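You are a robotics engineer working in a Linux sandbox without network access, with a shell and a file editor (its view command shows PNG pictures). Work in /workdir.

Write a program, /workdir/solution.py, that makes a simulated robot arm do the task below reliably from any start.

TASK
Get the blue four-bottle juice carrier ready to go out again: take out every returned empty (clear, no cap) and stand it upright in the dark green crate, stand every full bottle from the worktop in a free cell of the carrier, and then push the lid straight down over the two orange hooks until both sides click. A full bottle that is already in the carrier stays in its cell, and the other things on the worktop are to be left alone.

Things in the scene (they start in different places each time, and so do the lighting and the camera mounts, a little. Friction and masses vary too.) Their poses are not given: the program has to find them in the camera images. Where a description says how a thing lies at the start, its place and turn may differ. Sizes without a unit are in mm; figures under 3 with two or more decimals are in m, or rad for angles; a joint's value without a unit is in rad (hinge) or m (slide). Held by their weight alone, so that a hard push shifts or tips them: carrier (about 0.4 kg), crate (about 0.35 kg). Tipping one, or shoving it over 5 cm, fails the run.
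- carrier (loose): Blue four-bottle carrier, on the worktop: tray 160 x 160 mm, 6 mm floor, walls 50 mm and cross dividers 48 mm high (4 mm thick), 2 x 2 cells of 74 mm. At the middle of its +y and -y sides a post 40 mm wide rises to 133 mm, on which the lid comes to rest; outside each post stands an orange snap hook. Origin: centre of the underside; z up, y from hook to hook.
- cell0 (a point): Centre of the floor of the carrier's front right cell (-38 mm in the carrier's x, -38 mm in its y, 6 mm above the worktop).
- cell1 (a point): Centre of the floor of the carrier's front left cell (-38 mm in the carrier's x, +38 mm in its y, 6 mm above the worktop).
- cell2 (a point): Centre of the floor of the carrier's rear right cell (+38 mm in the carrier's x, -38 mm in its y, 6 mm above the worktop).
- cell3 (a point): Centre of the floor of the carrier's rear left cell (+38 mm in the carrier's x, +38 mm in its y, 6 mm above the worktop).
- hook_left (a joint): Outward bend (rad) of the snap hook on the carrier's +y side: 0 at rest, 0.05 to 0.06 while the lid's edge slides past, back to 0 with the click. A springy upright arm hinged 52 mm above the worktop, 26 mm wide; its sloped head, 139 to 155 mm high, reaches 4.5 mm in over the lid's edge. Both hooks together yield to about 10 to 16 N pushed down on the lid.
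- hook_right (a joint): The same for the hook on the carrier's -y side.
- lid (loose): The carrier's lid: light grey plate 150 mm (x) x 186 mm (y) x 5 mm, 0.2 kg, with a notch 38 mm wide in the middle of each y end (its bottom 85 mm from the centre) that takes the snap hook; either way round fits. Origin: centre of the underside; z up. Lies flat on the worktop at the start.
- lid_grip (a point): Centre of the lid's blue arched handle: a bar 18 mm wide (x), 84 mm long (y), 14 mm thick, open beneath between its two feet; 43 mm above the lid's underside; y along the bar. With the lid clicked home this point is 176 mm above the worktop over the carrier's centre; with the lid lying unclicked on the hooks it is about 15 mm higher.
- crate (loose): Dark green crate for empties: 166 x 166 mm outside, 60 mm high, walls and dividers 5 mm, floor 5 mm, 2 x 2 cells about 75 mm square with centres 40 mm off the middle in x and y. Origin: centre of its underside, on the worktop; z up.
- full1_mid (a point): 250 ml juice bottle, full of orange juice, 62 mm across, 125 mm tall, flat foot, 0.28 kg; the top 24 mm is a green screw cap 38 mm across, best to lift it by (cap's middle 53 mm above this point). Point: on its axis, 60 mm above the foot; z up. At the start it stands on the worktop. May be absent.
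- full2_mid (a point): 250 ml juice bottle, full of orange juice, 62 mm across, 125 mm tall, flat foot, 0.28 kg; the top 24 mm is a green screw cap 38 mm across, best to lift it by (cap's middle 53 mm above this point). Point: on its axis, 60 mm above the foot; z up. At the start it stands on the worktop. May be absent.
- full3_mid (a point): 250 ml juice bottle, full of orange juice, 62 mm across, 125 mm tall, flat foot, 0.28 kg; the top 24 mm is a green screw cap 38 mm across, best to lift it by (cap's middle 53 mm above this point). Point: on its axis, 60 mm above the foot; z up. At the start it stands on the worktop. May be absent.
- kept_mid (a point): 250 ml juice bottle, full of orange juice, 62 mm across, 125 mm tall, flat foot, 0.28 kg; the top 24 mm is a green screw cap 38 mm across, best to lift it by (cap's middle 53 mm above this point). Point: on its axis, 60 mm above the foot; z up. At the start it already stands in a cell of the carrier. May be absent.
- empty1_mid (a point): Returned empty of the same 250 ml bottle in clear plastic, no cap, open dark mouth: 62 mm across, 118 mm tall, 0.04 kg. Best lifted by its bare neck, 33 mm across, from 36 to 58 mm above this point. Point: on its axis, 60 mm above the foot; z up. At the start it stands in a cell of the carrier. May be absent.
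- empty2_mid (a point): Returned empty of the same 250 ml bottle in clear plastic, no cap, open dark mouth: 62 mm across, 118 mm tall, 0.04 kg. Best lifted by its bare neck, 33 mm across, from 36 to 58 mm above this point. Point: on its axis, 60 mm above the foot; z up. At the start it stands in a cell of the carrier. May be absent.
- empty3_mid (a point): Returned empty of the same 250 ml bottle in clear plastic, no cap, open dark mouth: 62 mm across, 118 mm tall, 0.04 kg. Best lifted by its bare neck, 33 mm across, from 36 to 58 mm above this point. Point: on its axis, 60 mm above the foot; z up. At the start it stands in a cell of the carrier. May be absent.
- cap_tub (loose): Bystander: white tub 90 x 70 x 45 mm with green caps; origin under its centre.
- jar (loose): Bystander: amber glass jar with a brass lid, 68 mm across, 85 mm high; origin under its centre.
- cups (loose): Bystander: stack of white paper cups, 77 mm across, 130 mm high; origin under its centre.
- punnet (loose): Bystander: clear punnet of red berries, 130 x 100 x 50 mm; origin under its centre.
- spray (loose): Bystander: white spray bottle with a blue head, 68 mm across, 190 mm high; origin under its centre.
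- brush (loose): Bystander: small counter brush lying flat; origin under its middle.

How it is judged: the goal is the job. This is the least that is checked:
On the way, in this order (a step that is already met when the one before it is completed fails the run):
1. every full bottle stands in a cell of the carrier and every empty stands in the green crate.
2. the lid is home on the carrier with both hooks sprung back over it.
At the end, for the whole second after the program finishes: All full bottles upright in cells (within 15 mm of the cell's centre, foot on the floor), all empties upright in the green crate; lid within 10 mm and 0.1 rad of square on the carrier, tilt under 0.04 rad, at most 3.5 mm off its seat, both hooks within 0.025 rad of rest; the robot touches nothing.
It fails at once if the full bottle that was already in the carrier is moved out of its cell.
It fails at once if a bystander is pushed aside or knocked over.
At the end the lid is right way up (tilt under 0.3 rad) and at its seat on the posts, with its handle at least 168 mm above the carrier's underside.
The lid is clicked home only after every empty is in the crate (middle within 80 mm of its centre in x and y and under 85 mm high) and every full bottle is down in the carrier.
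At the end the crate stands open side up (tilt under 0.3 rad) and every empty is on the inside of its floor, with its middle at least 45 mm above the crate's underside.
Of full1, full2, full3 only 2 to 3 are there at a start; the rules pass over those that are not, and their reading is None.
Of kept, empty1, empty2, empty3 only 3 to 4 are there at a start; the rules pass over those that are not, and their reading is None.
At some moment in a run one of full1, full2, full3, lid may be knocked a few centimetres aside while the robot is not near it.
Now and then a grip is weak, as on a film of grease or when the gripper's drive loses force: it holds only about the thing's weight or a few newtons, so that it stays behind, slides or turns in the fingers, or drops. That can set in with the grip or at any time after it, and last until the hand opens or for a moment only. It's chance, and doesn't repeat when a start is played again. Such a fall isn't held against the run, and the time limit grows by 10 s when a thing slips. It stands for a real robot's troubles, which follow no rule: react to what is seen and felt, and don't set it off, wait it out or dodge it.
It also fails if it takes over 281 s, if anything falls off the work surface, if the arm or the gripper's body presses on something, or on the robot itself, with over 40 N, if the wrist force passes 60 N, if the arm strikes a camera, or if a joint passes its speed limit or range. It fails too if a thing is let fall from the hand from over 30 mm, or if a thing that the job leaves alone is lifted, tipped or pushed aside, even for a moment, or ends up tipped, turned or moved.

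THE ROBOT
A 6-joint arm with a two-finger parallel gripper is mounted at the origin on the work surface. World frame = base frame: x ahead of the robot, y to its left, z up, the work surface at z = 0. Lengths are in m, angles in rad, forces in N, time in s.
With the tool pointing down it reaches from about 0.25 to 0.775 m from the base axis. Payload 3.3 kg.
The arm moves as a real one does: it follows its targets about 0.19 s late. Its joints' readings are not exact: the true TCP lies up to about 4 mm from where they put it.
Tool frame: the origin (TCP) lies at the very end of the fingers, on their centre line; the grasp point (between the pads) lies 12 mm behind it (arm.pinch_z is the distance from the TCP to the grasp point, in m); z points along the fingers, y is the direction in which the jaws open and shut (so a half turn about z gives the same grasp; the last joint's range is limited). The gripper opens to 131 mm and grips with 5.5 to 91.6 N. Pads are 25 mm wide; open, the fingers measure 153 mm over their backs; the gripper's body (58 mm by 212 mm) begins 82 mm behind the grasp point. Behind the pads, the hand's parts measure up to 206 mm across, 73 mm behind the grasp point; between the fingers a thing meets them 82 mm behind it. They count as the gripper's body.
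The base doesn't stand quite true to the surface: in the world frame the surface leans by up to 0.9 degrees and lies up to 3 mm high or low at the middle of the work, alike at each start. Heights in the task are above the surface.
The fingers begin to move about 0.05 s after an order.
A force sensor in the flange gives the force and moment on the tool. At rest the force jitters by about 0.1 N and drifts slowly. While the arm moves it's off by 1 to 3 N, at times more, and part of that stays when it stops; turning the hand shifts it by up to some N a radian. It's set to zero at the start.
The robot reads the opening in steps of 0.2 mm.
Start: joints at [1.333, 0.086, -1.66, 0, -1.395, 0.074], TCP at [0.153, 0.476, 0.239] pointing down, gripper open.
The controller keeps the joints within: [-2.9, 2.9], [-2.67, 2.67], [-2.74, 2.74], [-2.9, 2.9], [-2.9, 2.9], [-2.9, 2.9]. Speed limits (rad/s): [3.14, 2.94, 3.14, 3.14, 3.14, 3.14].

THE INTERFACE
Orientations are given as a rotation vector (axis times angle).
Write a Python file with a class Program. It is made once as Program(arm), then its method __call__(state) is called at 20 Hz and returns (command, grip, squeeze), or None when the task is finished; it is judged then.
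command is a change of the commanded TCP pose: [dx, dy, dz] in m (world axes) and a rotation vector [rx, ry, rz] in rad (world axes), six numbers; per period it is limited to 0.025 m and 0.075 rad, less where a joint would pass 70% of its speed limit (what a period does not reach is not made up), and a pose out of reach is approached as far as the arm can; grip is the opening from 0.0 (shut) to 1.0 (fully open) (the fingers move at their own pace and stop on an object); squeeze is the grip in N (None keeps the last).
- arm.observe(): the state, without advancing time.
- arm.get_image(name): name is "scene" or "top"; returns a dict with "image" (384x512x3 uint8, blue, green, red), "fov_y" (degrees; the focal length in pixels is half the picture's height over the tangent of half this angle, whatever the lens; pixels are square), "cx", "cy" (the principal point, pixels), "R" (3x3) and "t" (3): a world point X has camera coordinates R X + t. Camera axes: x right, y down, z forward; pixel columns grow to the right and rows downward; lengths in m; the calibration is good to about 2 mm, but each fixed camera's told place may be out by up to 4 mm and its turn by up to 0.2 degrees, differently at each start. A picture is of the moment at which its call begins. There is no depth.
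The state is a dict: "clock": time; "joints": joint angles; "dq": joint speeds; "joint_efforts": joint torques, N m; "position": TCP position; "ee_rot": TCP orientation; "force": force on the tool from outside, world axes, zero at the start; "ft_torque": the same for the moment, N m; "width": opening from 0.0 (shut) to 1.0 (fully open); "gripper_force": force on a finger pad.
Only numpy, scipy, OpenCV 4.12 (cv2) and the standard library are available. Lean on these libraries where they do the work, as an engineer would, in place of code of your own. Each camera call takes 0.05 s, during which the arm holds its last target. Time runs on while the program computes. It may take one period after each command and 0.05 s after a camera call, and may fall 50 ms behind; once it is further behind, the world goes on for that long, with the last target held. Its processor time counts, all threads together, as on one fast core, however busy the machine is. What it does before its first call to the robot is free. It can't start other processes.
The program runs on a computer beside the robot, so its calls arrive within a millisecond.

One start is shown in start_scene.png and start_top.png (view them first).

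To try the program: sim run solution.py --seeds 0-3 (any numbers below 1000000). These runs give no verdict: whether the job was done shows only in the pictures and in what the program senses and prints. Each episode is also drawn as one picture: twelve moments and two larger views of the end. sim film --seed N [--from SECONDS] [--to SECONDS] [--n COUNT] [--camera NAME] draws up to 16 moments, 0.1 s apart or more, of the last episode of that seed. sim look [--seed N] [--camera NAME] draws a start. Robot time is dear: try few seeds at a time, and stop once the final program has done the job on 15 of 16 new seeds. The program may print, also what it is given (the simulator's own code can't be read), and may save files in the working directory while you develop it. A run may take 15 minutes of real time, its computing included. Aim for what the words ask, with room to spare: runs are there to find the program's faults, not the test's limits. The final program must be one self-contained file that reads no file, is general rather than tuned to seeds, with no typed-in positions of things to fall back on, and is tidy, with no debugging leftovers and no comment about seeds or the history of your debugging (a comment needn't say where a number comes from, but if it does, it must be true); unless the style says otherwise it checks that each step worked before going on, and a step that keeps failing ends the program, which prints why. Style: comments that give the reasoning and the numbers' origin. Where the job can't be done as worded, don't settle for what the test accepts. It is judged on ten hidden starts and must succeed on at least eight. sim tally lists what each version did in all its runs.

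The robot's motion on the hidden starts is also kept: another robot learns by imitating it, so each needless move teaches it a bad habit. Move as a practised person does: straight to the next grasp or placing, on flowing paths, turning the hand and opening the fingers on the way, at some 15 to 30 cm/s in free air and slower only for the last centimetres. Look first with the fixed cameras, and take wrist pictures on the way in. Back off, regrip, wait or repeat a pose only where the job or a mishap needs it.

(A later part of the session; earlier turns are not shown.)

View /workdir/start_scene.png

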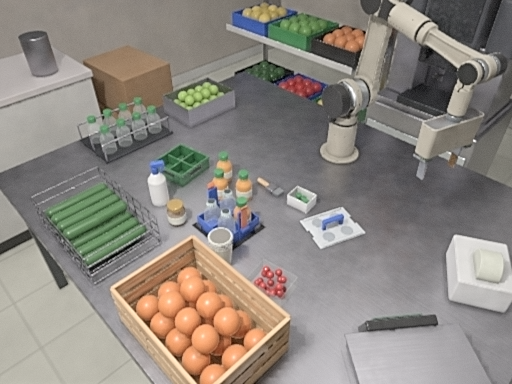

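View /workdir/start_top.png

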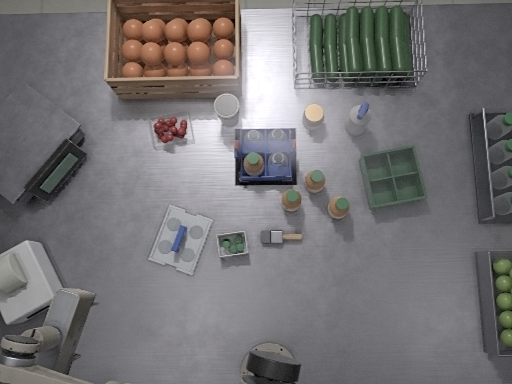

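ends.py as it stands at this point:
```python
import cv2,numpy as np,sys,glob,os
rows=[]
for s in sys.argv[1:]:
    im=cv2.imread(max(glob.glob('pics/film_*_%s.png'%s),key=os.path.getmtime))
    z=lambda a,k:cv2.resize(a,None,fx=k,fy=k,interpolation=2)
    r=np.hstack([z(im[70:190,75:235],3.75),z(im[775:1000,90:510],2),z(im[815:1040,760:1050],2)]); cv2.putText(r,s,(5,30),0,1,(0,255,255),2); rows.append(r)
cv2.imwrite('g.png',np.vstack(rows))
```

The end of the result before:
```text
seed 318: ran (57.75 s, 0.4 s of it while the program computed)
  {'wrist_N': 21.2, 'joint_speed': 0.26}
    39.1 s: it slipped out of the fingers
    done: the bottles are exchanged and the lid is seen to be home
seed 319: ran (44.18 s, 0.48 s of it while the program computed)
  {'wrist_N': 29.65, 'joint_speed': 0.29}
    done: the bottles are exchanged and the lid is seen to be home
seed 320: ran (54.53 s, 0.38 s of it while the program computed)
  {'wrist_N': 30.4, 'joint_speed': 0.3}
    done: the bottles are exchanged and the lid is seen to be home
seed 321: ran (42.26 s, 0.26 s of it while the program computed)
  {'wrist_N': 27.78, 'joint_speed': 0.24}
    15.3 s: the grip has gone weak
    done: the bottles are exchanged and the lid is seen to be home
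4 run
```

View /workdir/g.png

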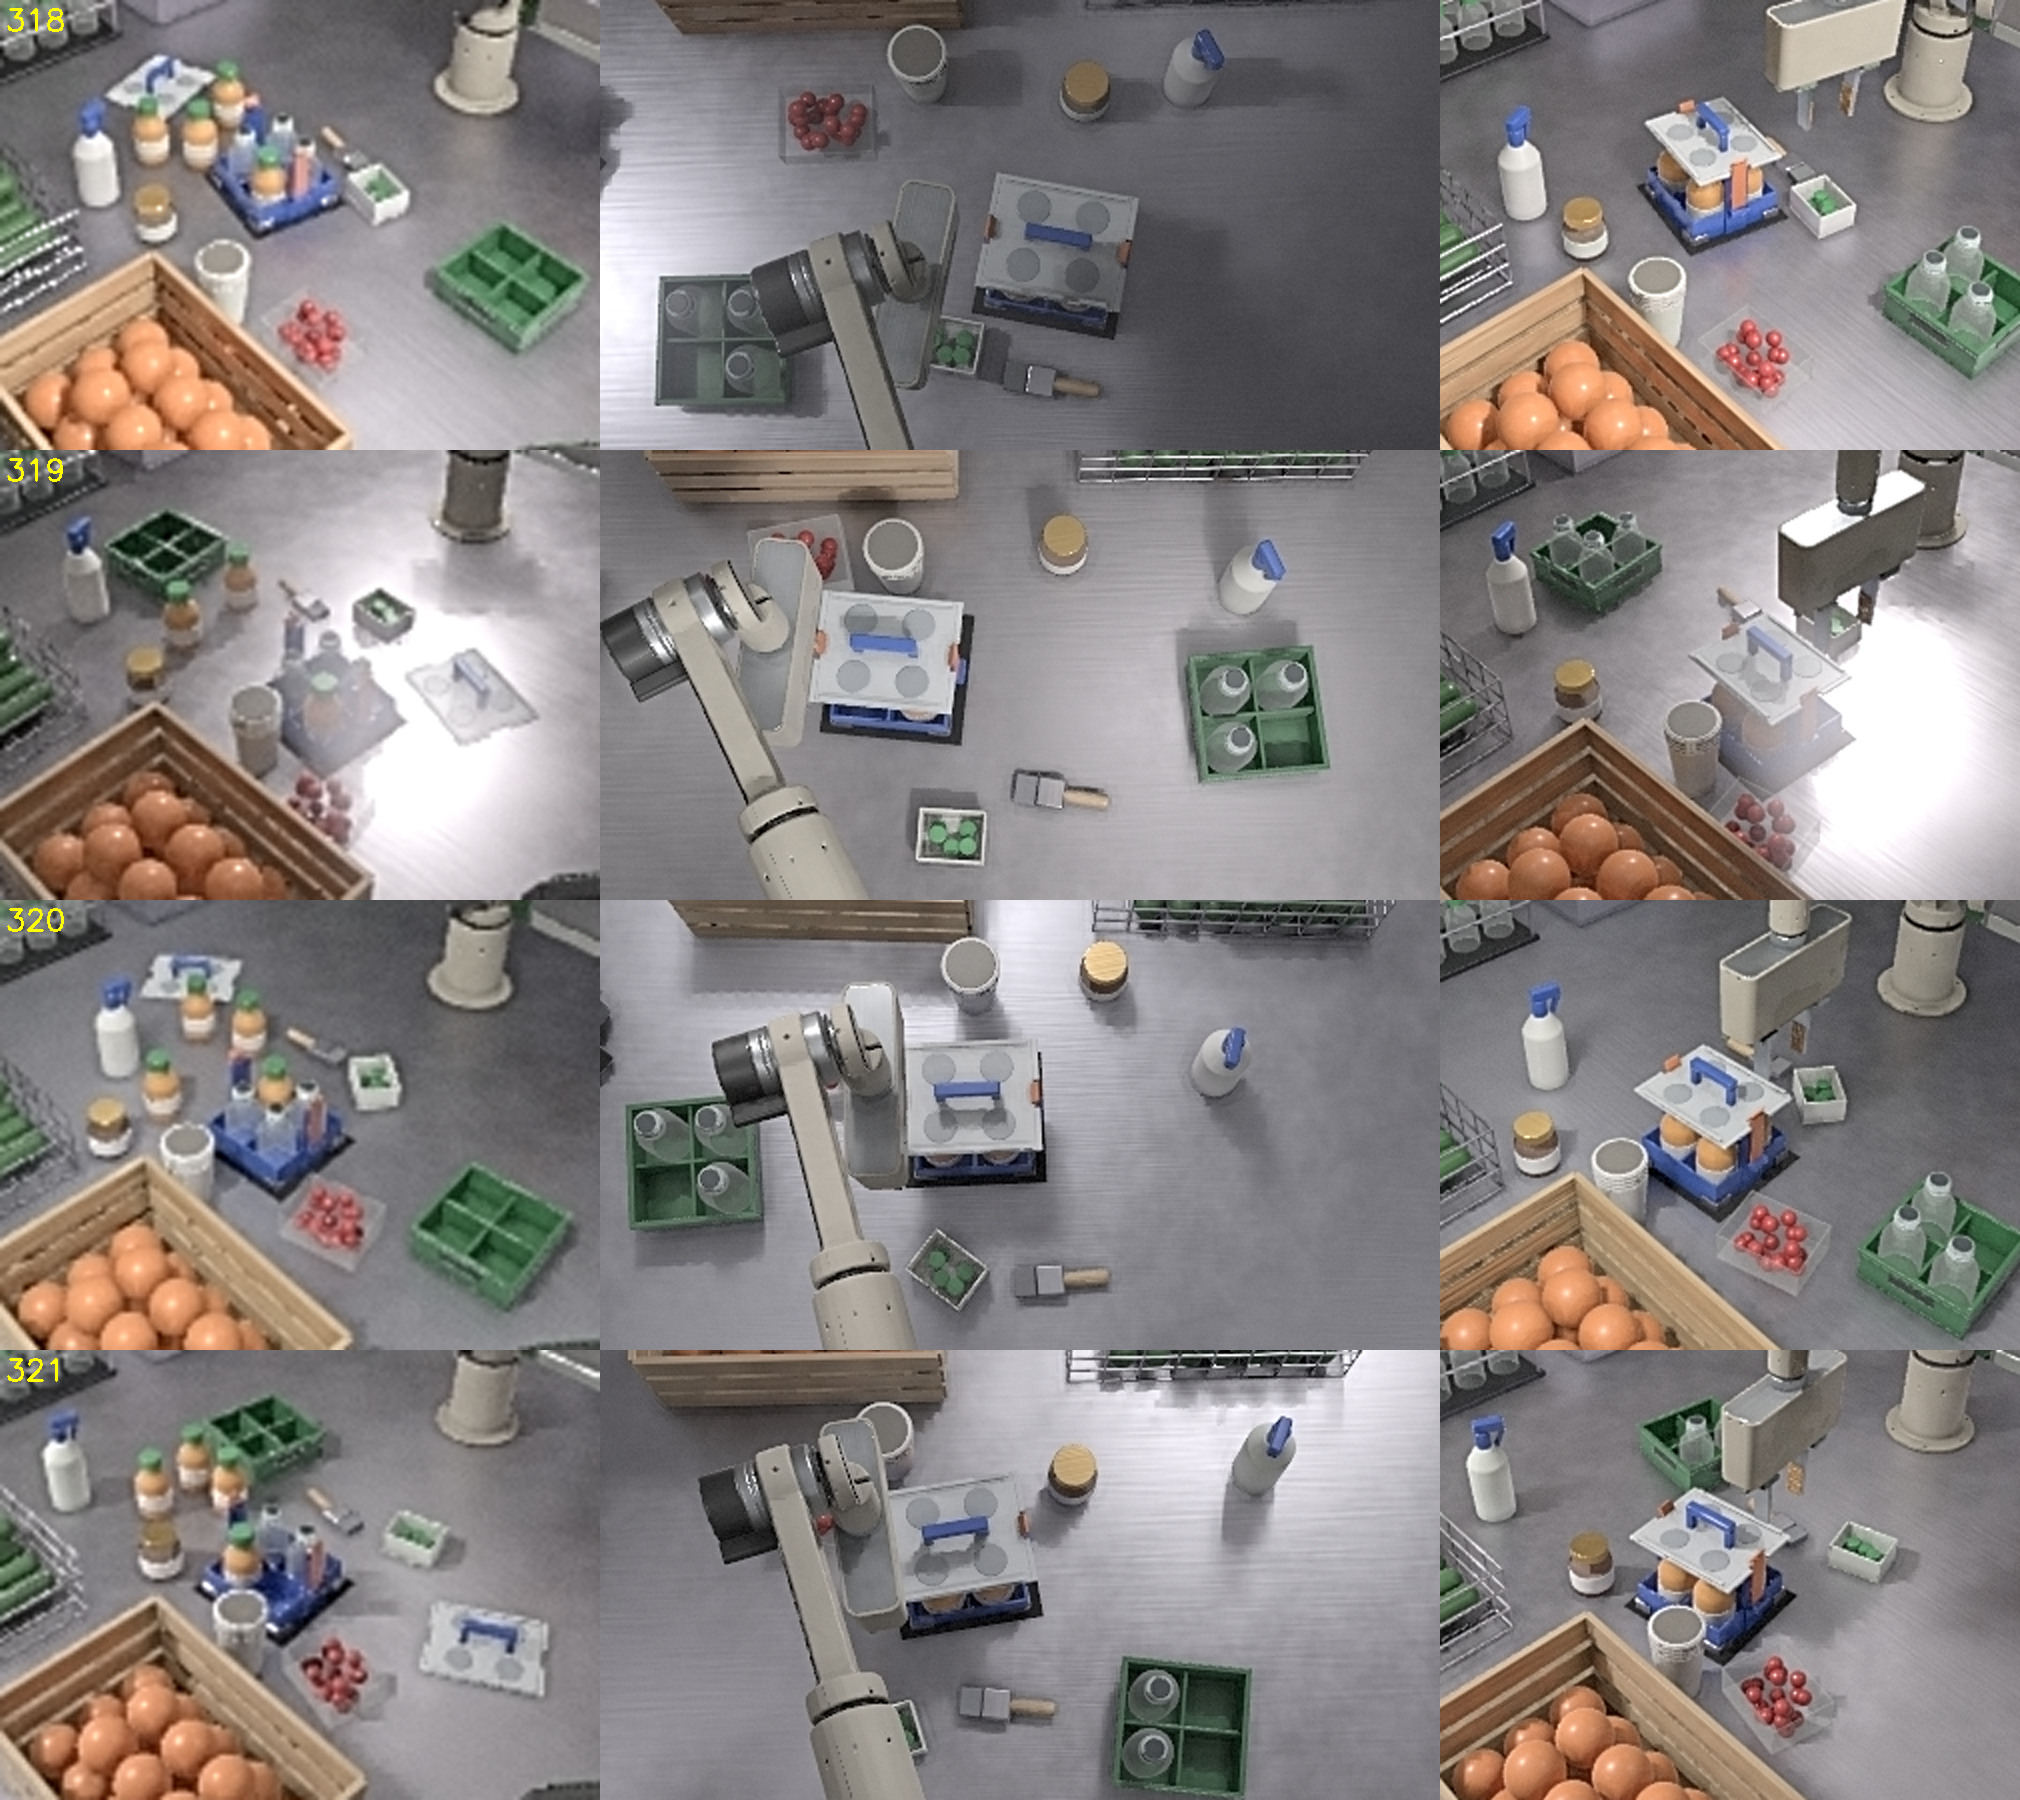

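```bash
cd /workdir && sim run solution.py --seeds 322-325 | grep -v -e drawn -e printed: | sed 's/peaks (forces.*limit): //'; python3 ends.py 322 323 324 325
```

View /workdir/g.png

```text
seed 322: ran (37.53 s, 0.38 s of it while the program computed)
  {'wrist_N': 27.84, 'joint_speed': 0.28}
    done: the bottles are exchanged and the lid is seen to be home
seed 323: ran (45.11 s, 0.21 s of it while the program computed)
  {'wrist_N': 30.18, 'joint_speed': 0.22}
    done: the bottles are exchanged and the lid is seen to be home
seed 324: ran (37.48 s, 0.28 s of it while the program computed)
  {'wrist_N': 30.99, 'joint_speed': 0.22}
    done: the bottles are exchanged and the lid is seen to be home
seed 325: ran (52.65 s, 0.4 s of it while the program computed)
  {'wrist_N': 26.52, 'joint_speed': 0.34}
    done: the bottles are exchanged and the lid is seen to be home
4 run
```

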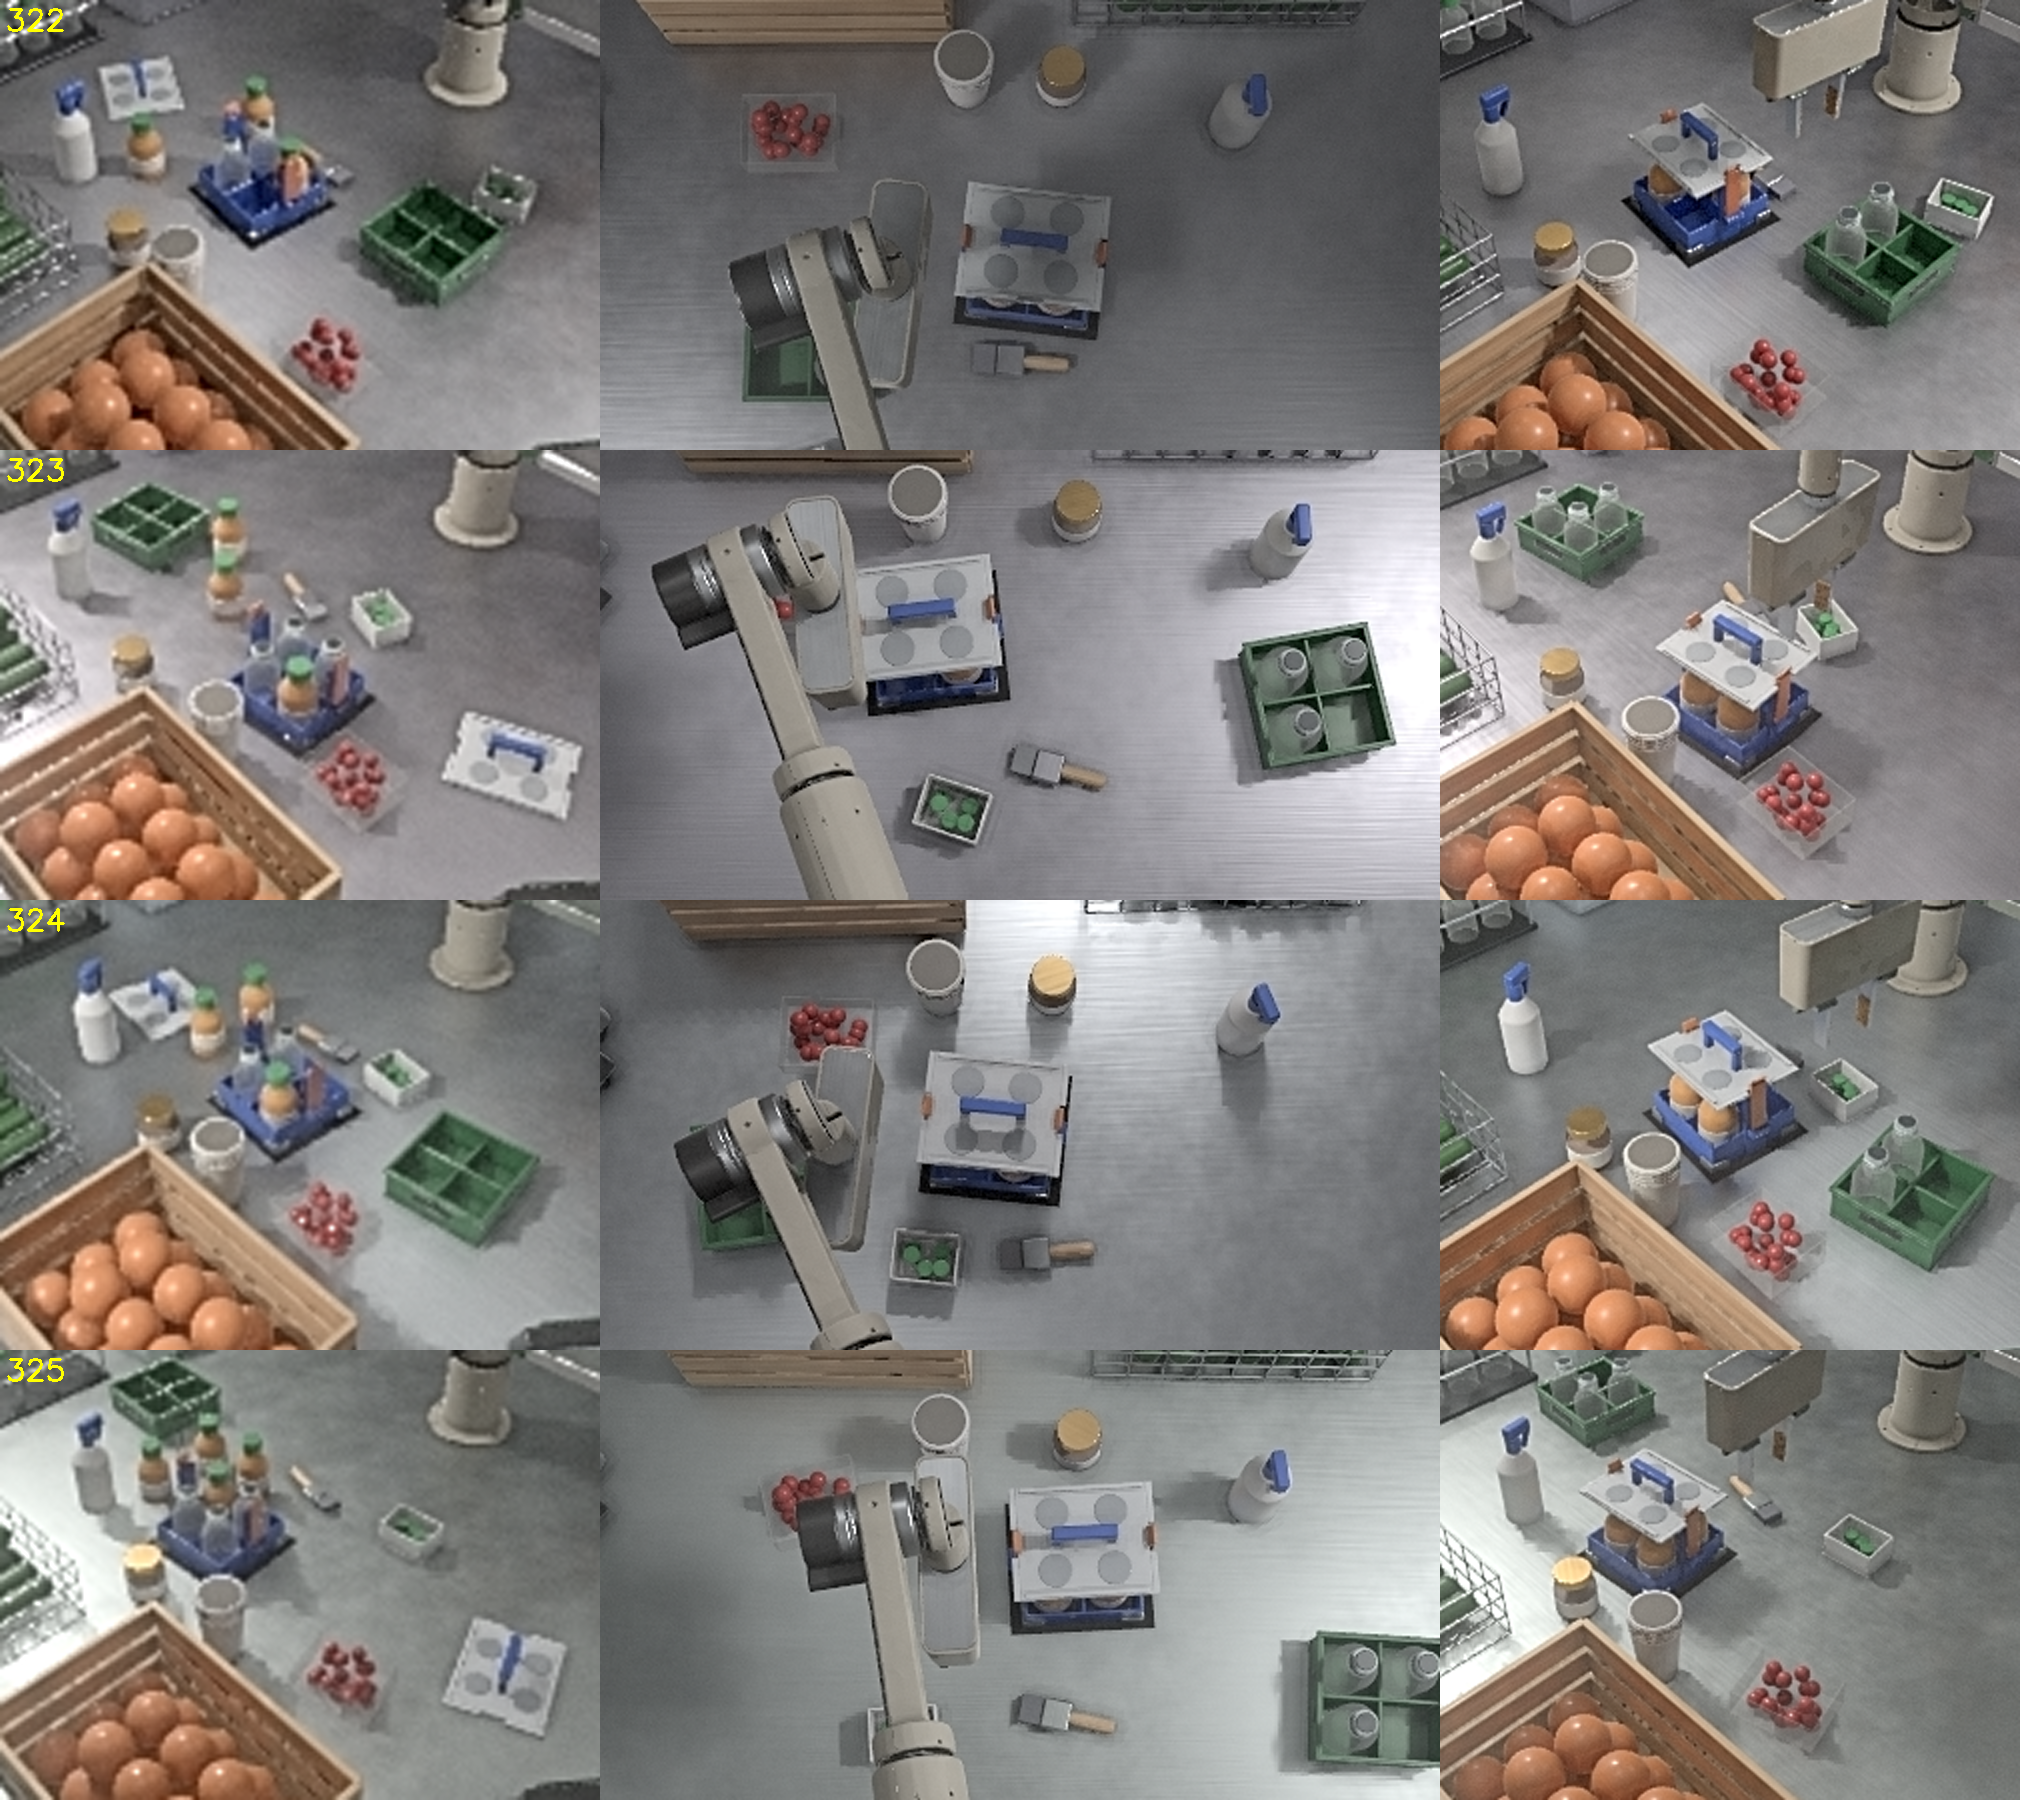

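```bash
cd /workdir && sim film --seed 312 --from 10 --to 12 --n 4 --camera scene; sim film --seed 315 --from 25.5 --to 27.5 --n 4 --camera scene; sim film --seed 318 --from 38.2 --to 40.2 --n 4 --camera scene; python3 - <<'EOF'
import cv2,glob,os,numpy as np
r=[cv2.imread(max(glob.glob('pics/part_*_%d.png'%s),key=os.path.getmtime)) for s in (312,315,318)]
print(r[0].shape); cv2.imwrite('g.png',np.hstack(r) if r[0].shape[0]>500 else np.vstack(r))
EOF
sim tally | tail -8; cmp solution.py v4.py; grep -n -i -E "seed|debug|pickle|open\(|TODO" solution.py; grep -n "print(" solution.py; wc -l solution.py
```

View /workdir/g.png

```text
picture: /workdir/pics/part_8_312.png
picture: /workdir/pics/part_9_315.png
picture: /workdir/pics/part_10_318.png
(900, 1200, 3)
version 75, dev/d_r101.py: 1 runs, on seeds 101; peak wrist force 13 N, highest fall 1 mm, largest shift of a thing to be left alone 3 mm
version 76, cap2.py: 40 runs, on seeds 200-239; peak wrist force 0 N, highest fall 0 mm, largest shift of a thing to be left alone 0 mm
version 77, dev/d_r13.py: 1 runs, on seeds 13; peak wrist force 32 N, highest fall 0 mm, largest shift of a thing to be left alone 3 mm
version 78, dev/d_r14.py: 1 runs, on seeds 14; peak wrist force 29 N, highest fall 0 mm, largest shift of a thing to be left alone 2 mm
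version 79, dev/d_s101.py: 1 runs, on seeds 101; peak wrist force 29 N, highest fall 0 mm, largest shift of a thing to be left alone 3 mm
version 80, dev/d_s102.py: 1 runs, on seeds 102; peak wrist force 28 N, highest fall 0 mm, largest shift of a thing to be left alone 0 mm
version 81, solution.py: 8 runs, on seeds 300-307; peak wrist force 31 N, highest fall 0 mm, largest shift of a thing to be left alone 1 mm
version 82, solution.py as it stands: 16 runs, on seeds 310-325; peak wrist force 31 N, highest fall 0 mm, largest shift of a thing to be left alone 5 mm
1005:        def search(here, todo, free):
1006:            if not todo:
1009:            for bottle in todo:
1014:                    rest, _ = search(cells[tray][cell], [other for other in todo if other is not bottle],
1019:        todo = [bottle for bottle in self.bottles if bottle.tray is not self.home(bottle)]
1021:        length, transfer = search(tuple(start[:2]), todo, free)
1295:                print(f"{self.state['clock']:.1f} s: {mishap}")
1321:            print("done: the bottles are exchanged and the lid is seen to be home")
1323:            print("giving up:", reason)
1338:                print(f"{self.state['clock']:.1f} s: {mishap}")
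1346:                print(f"{self.state['clock']:.1f} s: the lid did not go home")
1662 solution.py
```

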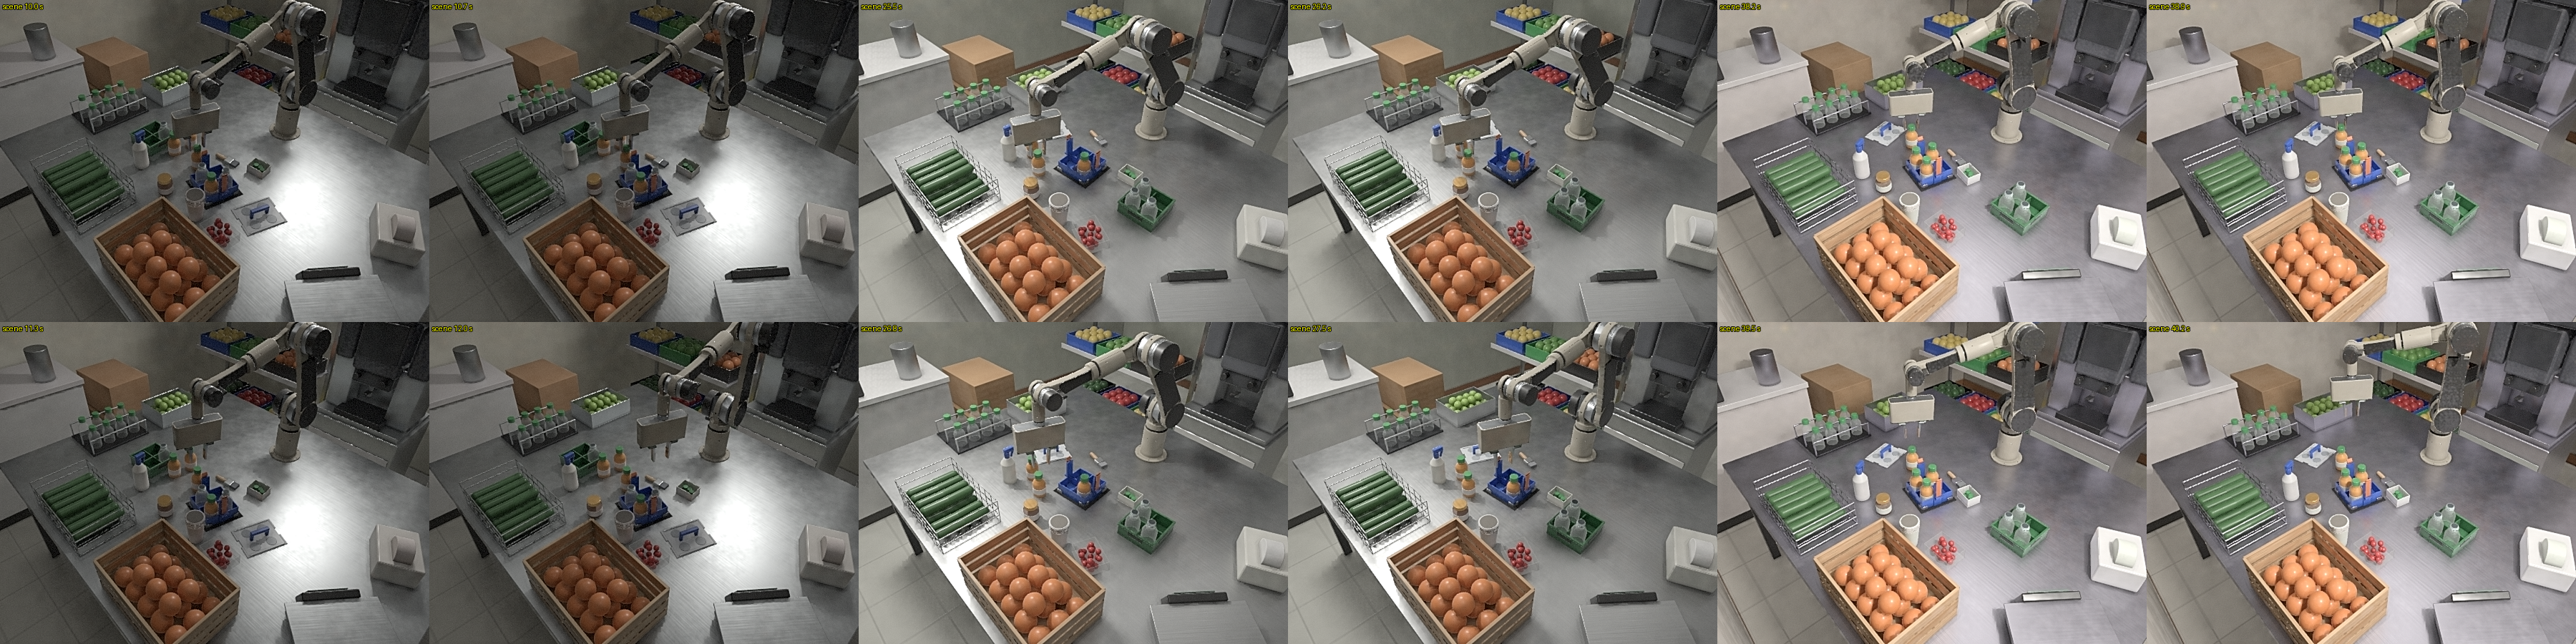

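```bash
cd /workdir && for s in $(seq 310 325); do sim film --seed $s --n 2 --camera top >/dev/null; cp $(ls -t pics/part_*_$s.png | head -1) dev/top_$s.png; sim film --seed $s --n 2 --camera scene >/dev/null; cp $(ls -t pics/part_*_$s.png | head -1) dev/sc_$s.png; done; python3 - <<'EOF'
import cv2,numpy as np
for k,(pre,sl) in enumerate((('top',np.s_[95:330,130:460]),('sc',np.s_[135:370,150:480]))):
    T=[]
    for s in range(310,326):
        im=cv2.imread('dev/%s_%d.png'%(pre,s)); h,w=im.shape[:2]
        a,b=(cv2.cvtColor(x,cv2.COLOR_BGR2GRAY) for x in (im[:,:w//2],im[:,w//2:]))
        d=cv2.resize(np.dstack([b,b,a])[sl],None,fx=1.6,fy=1.6,interpolation=2); d=np.uint8(np.clip(d*(130/np.median(d)),0,255)); cv2.putText(d,str(s),(5,25),0,.8,(0,255,255),2); T.append(d)
    print(im.shape); cv2.imwrite('g%d.png'%k,np.vstack([np.hstack(T[i:i+4]) for i in range(0,16,4)]))
EOF
```

View /workdir/g0.png

View /workdir/g1.png

```text
(450, 1200, 3)
(450, 1200, 3)
```

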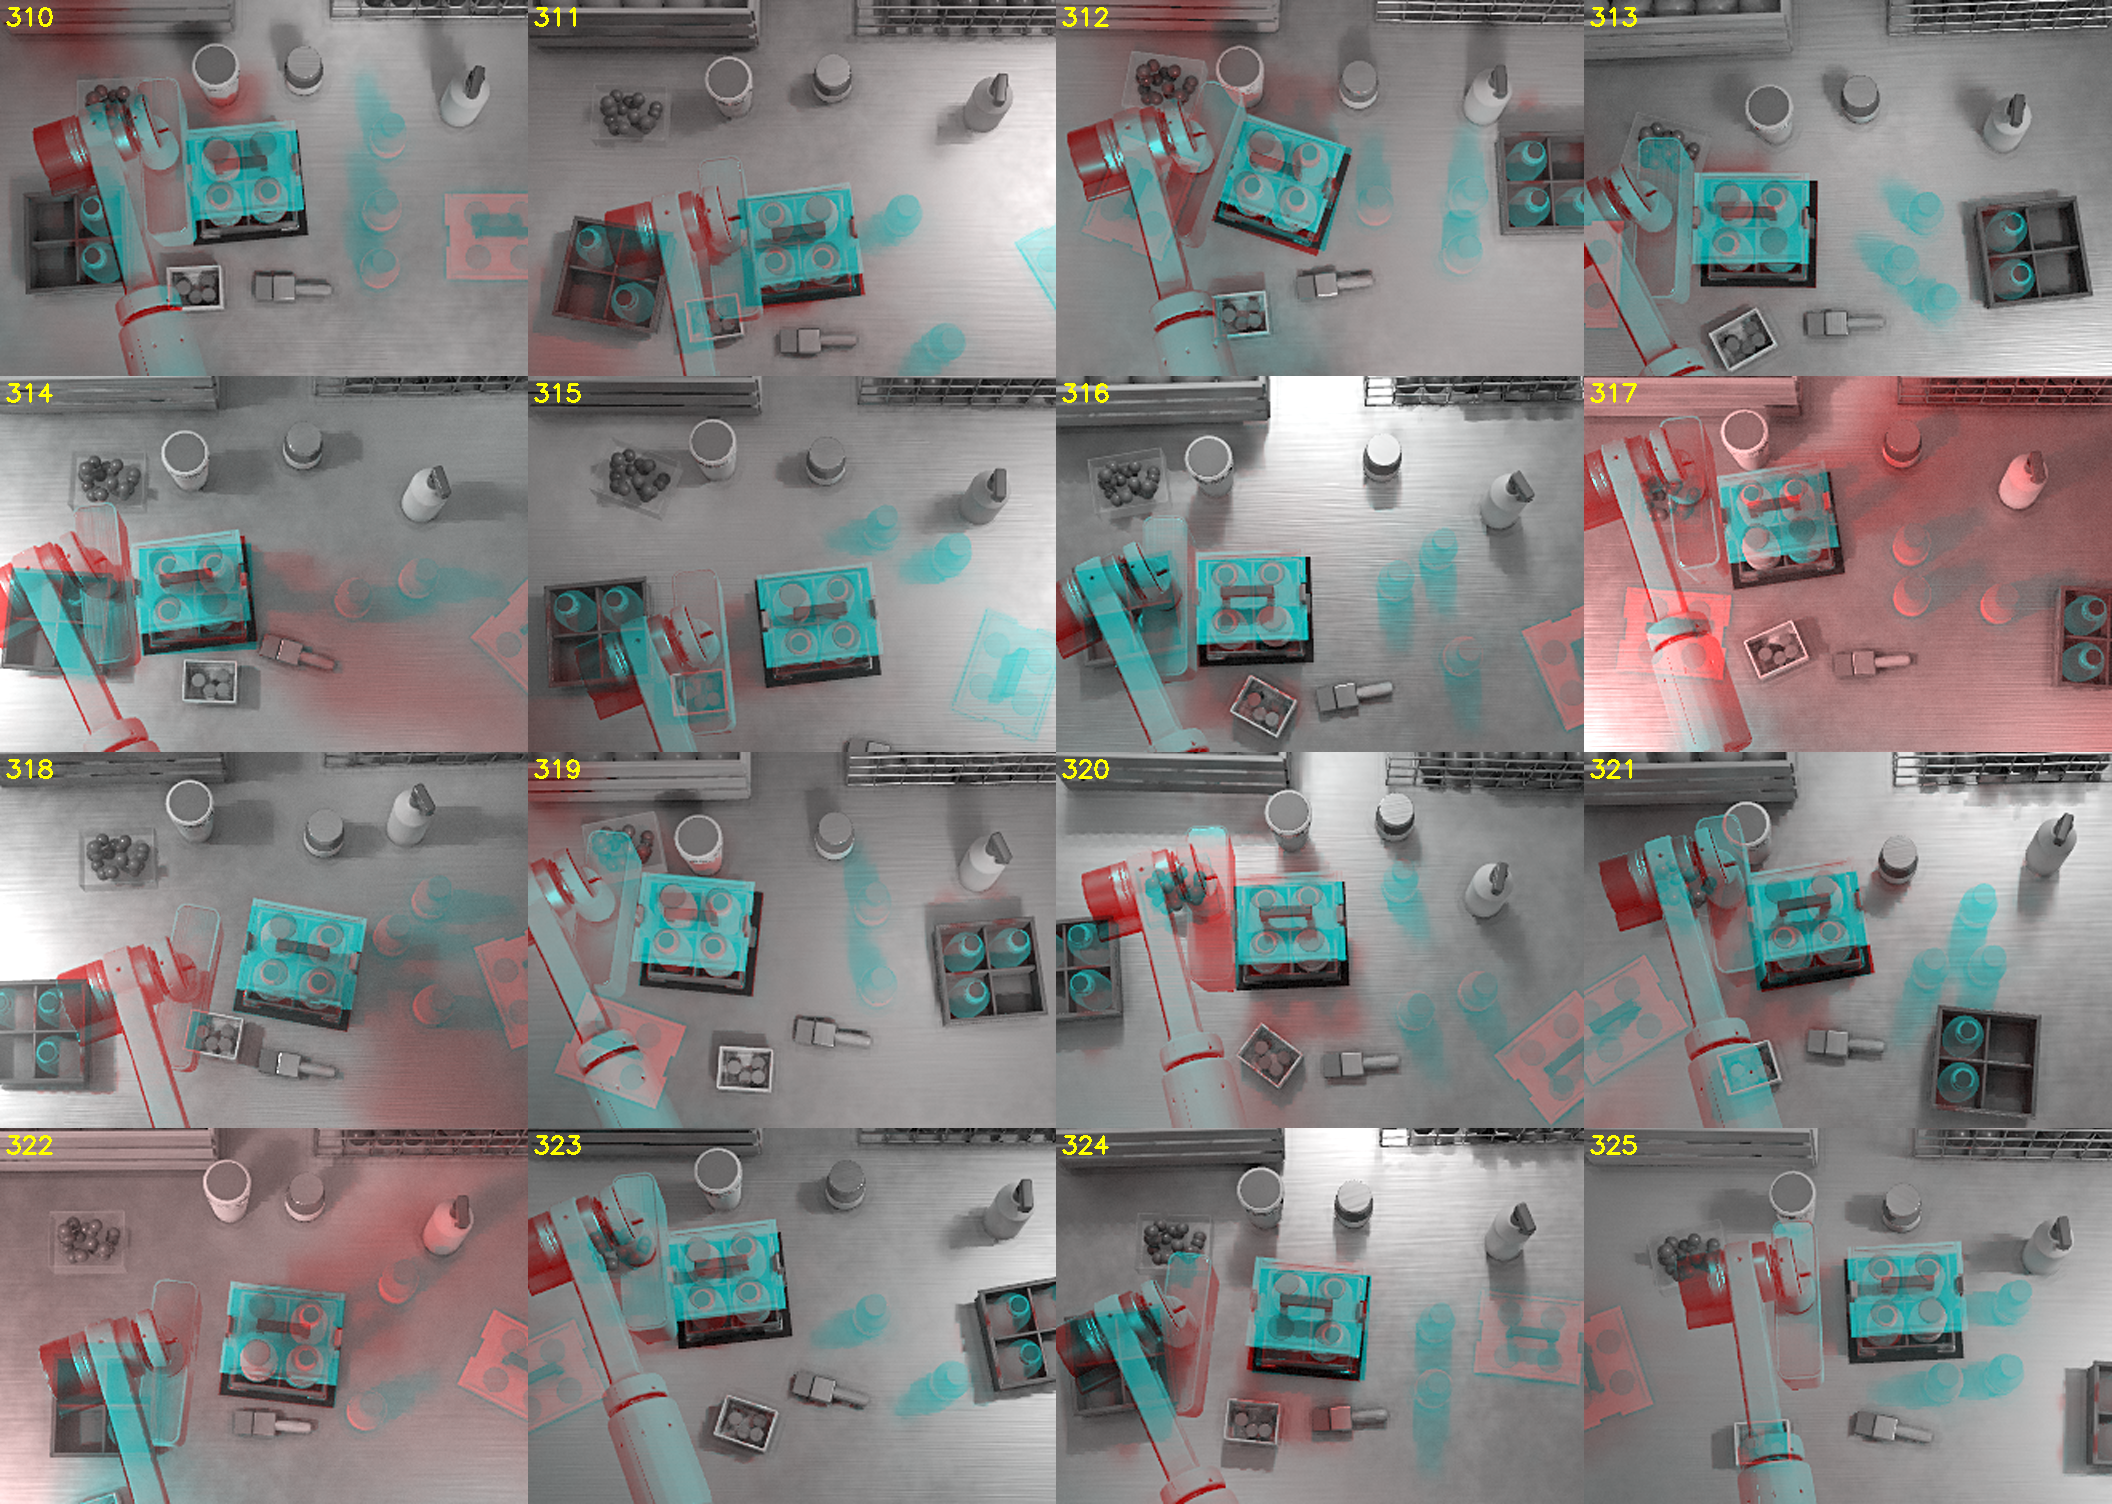

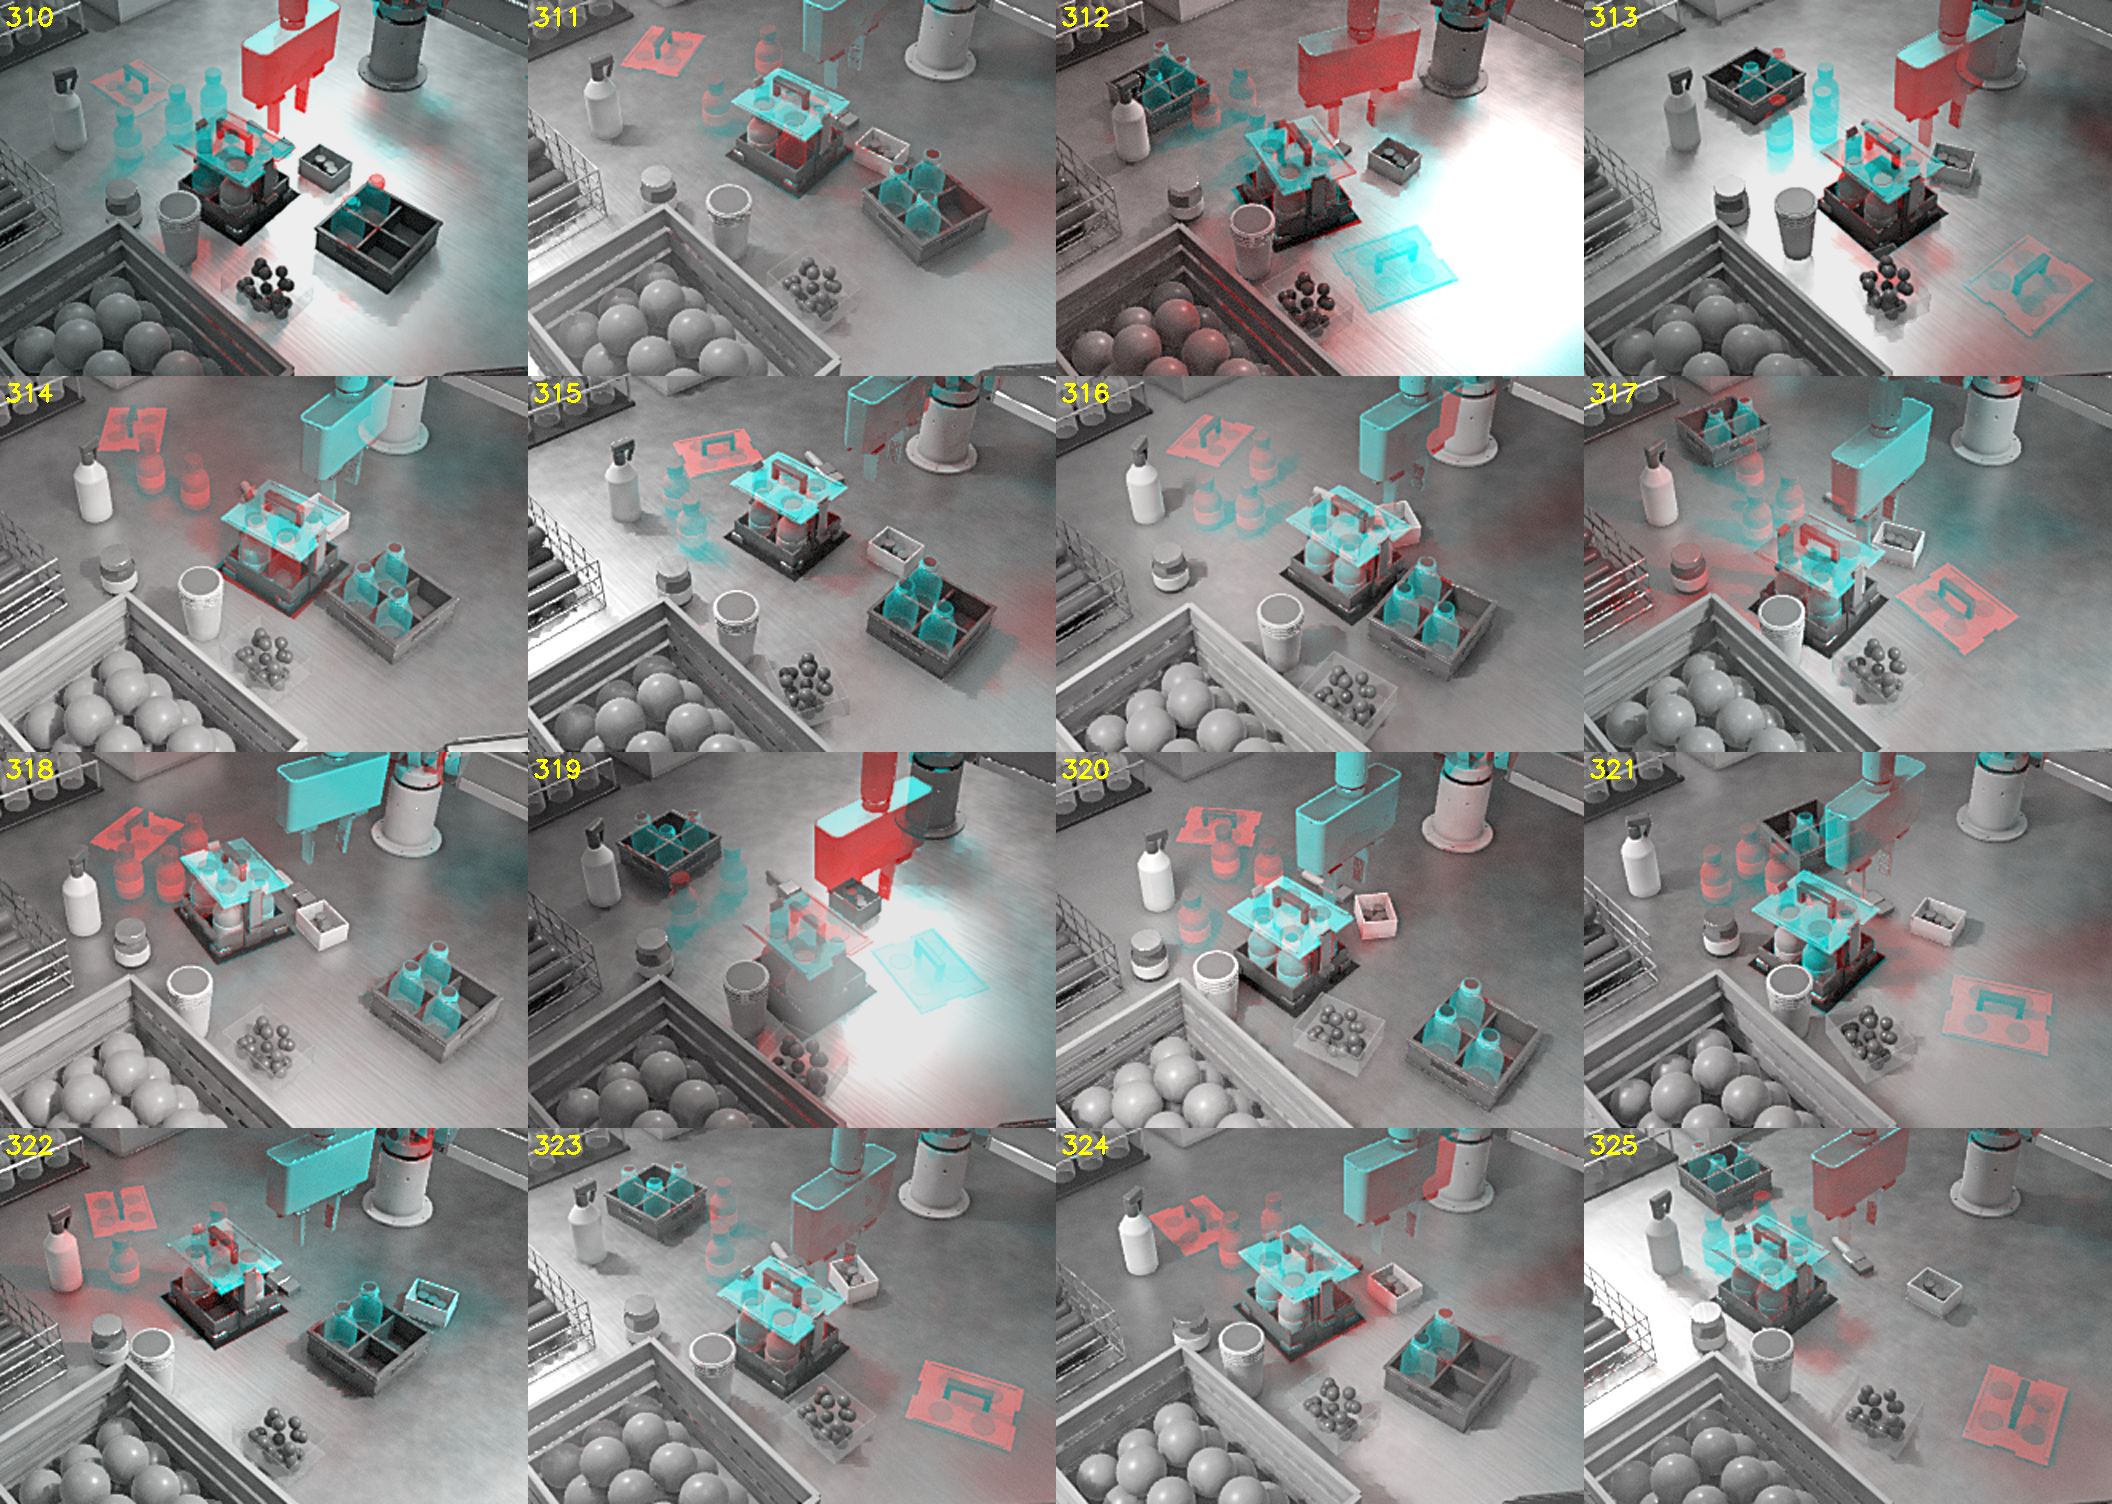

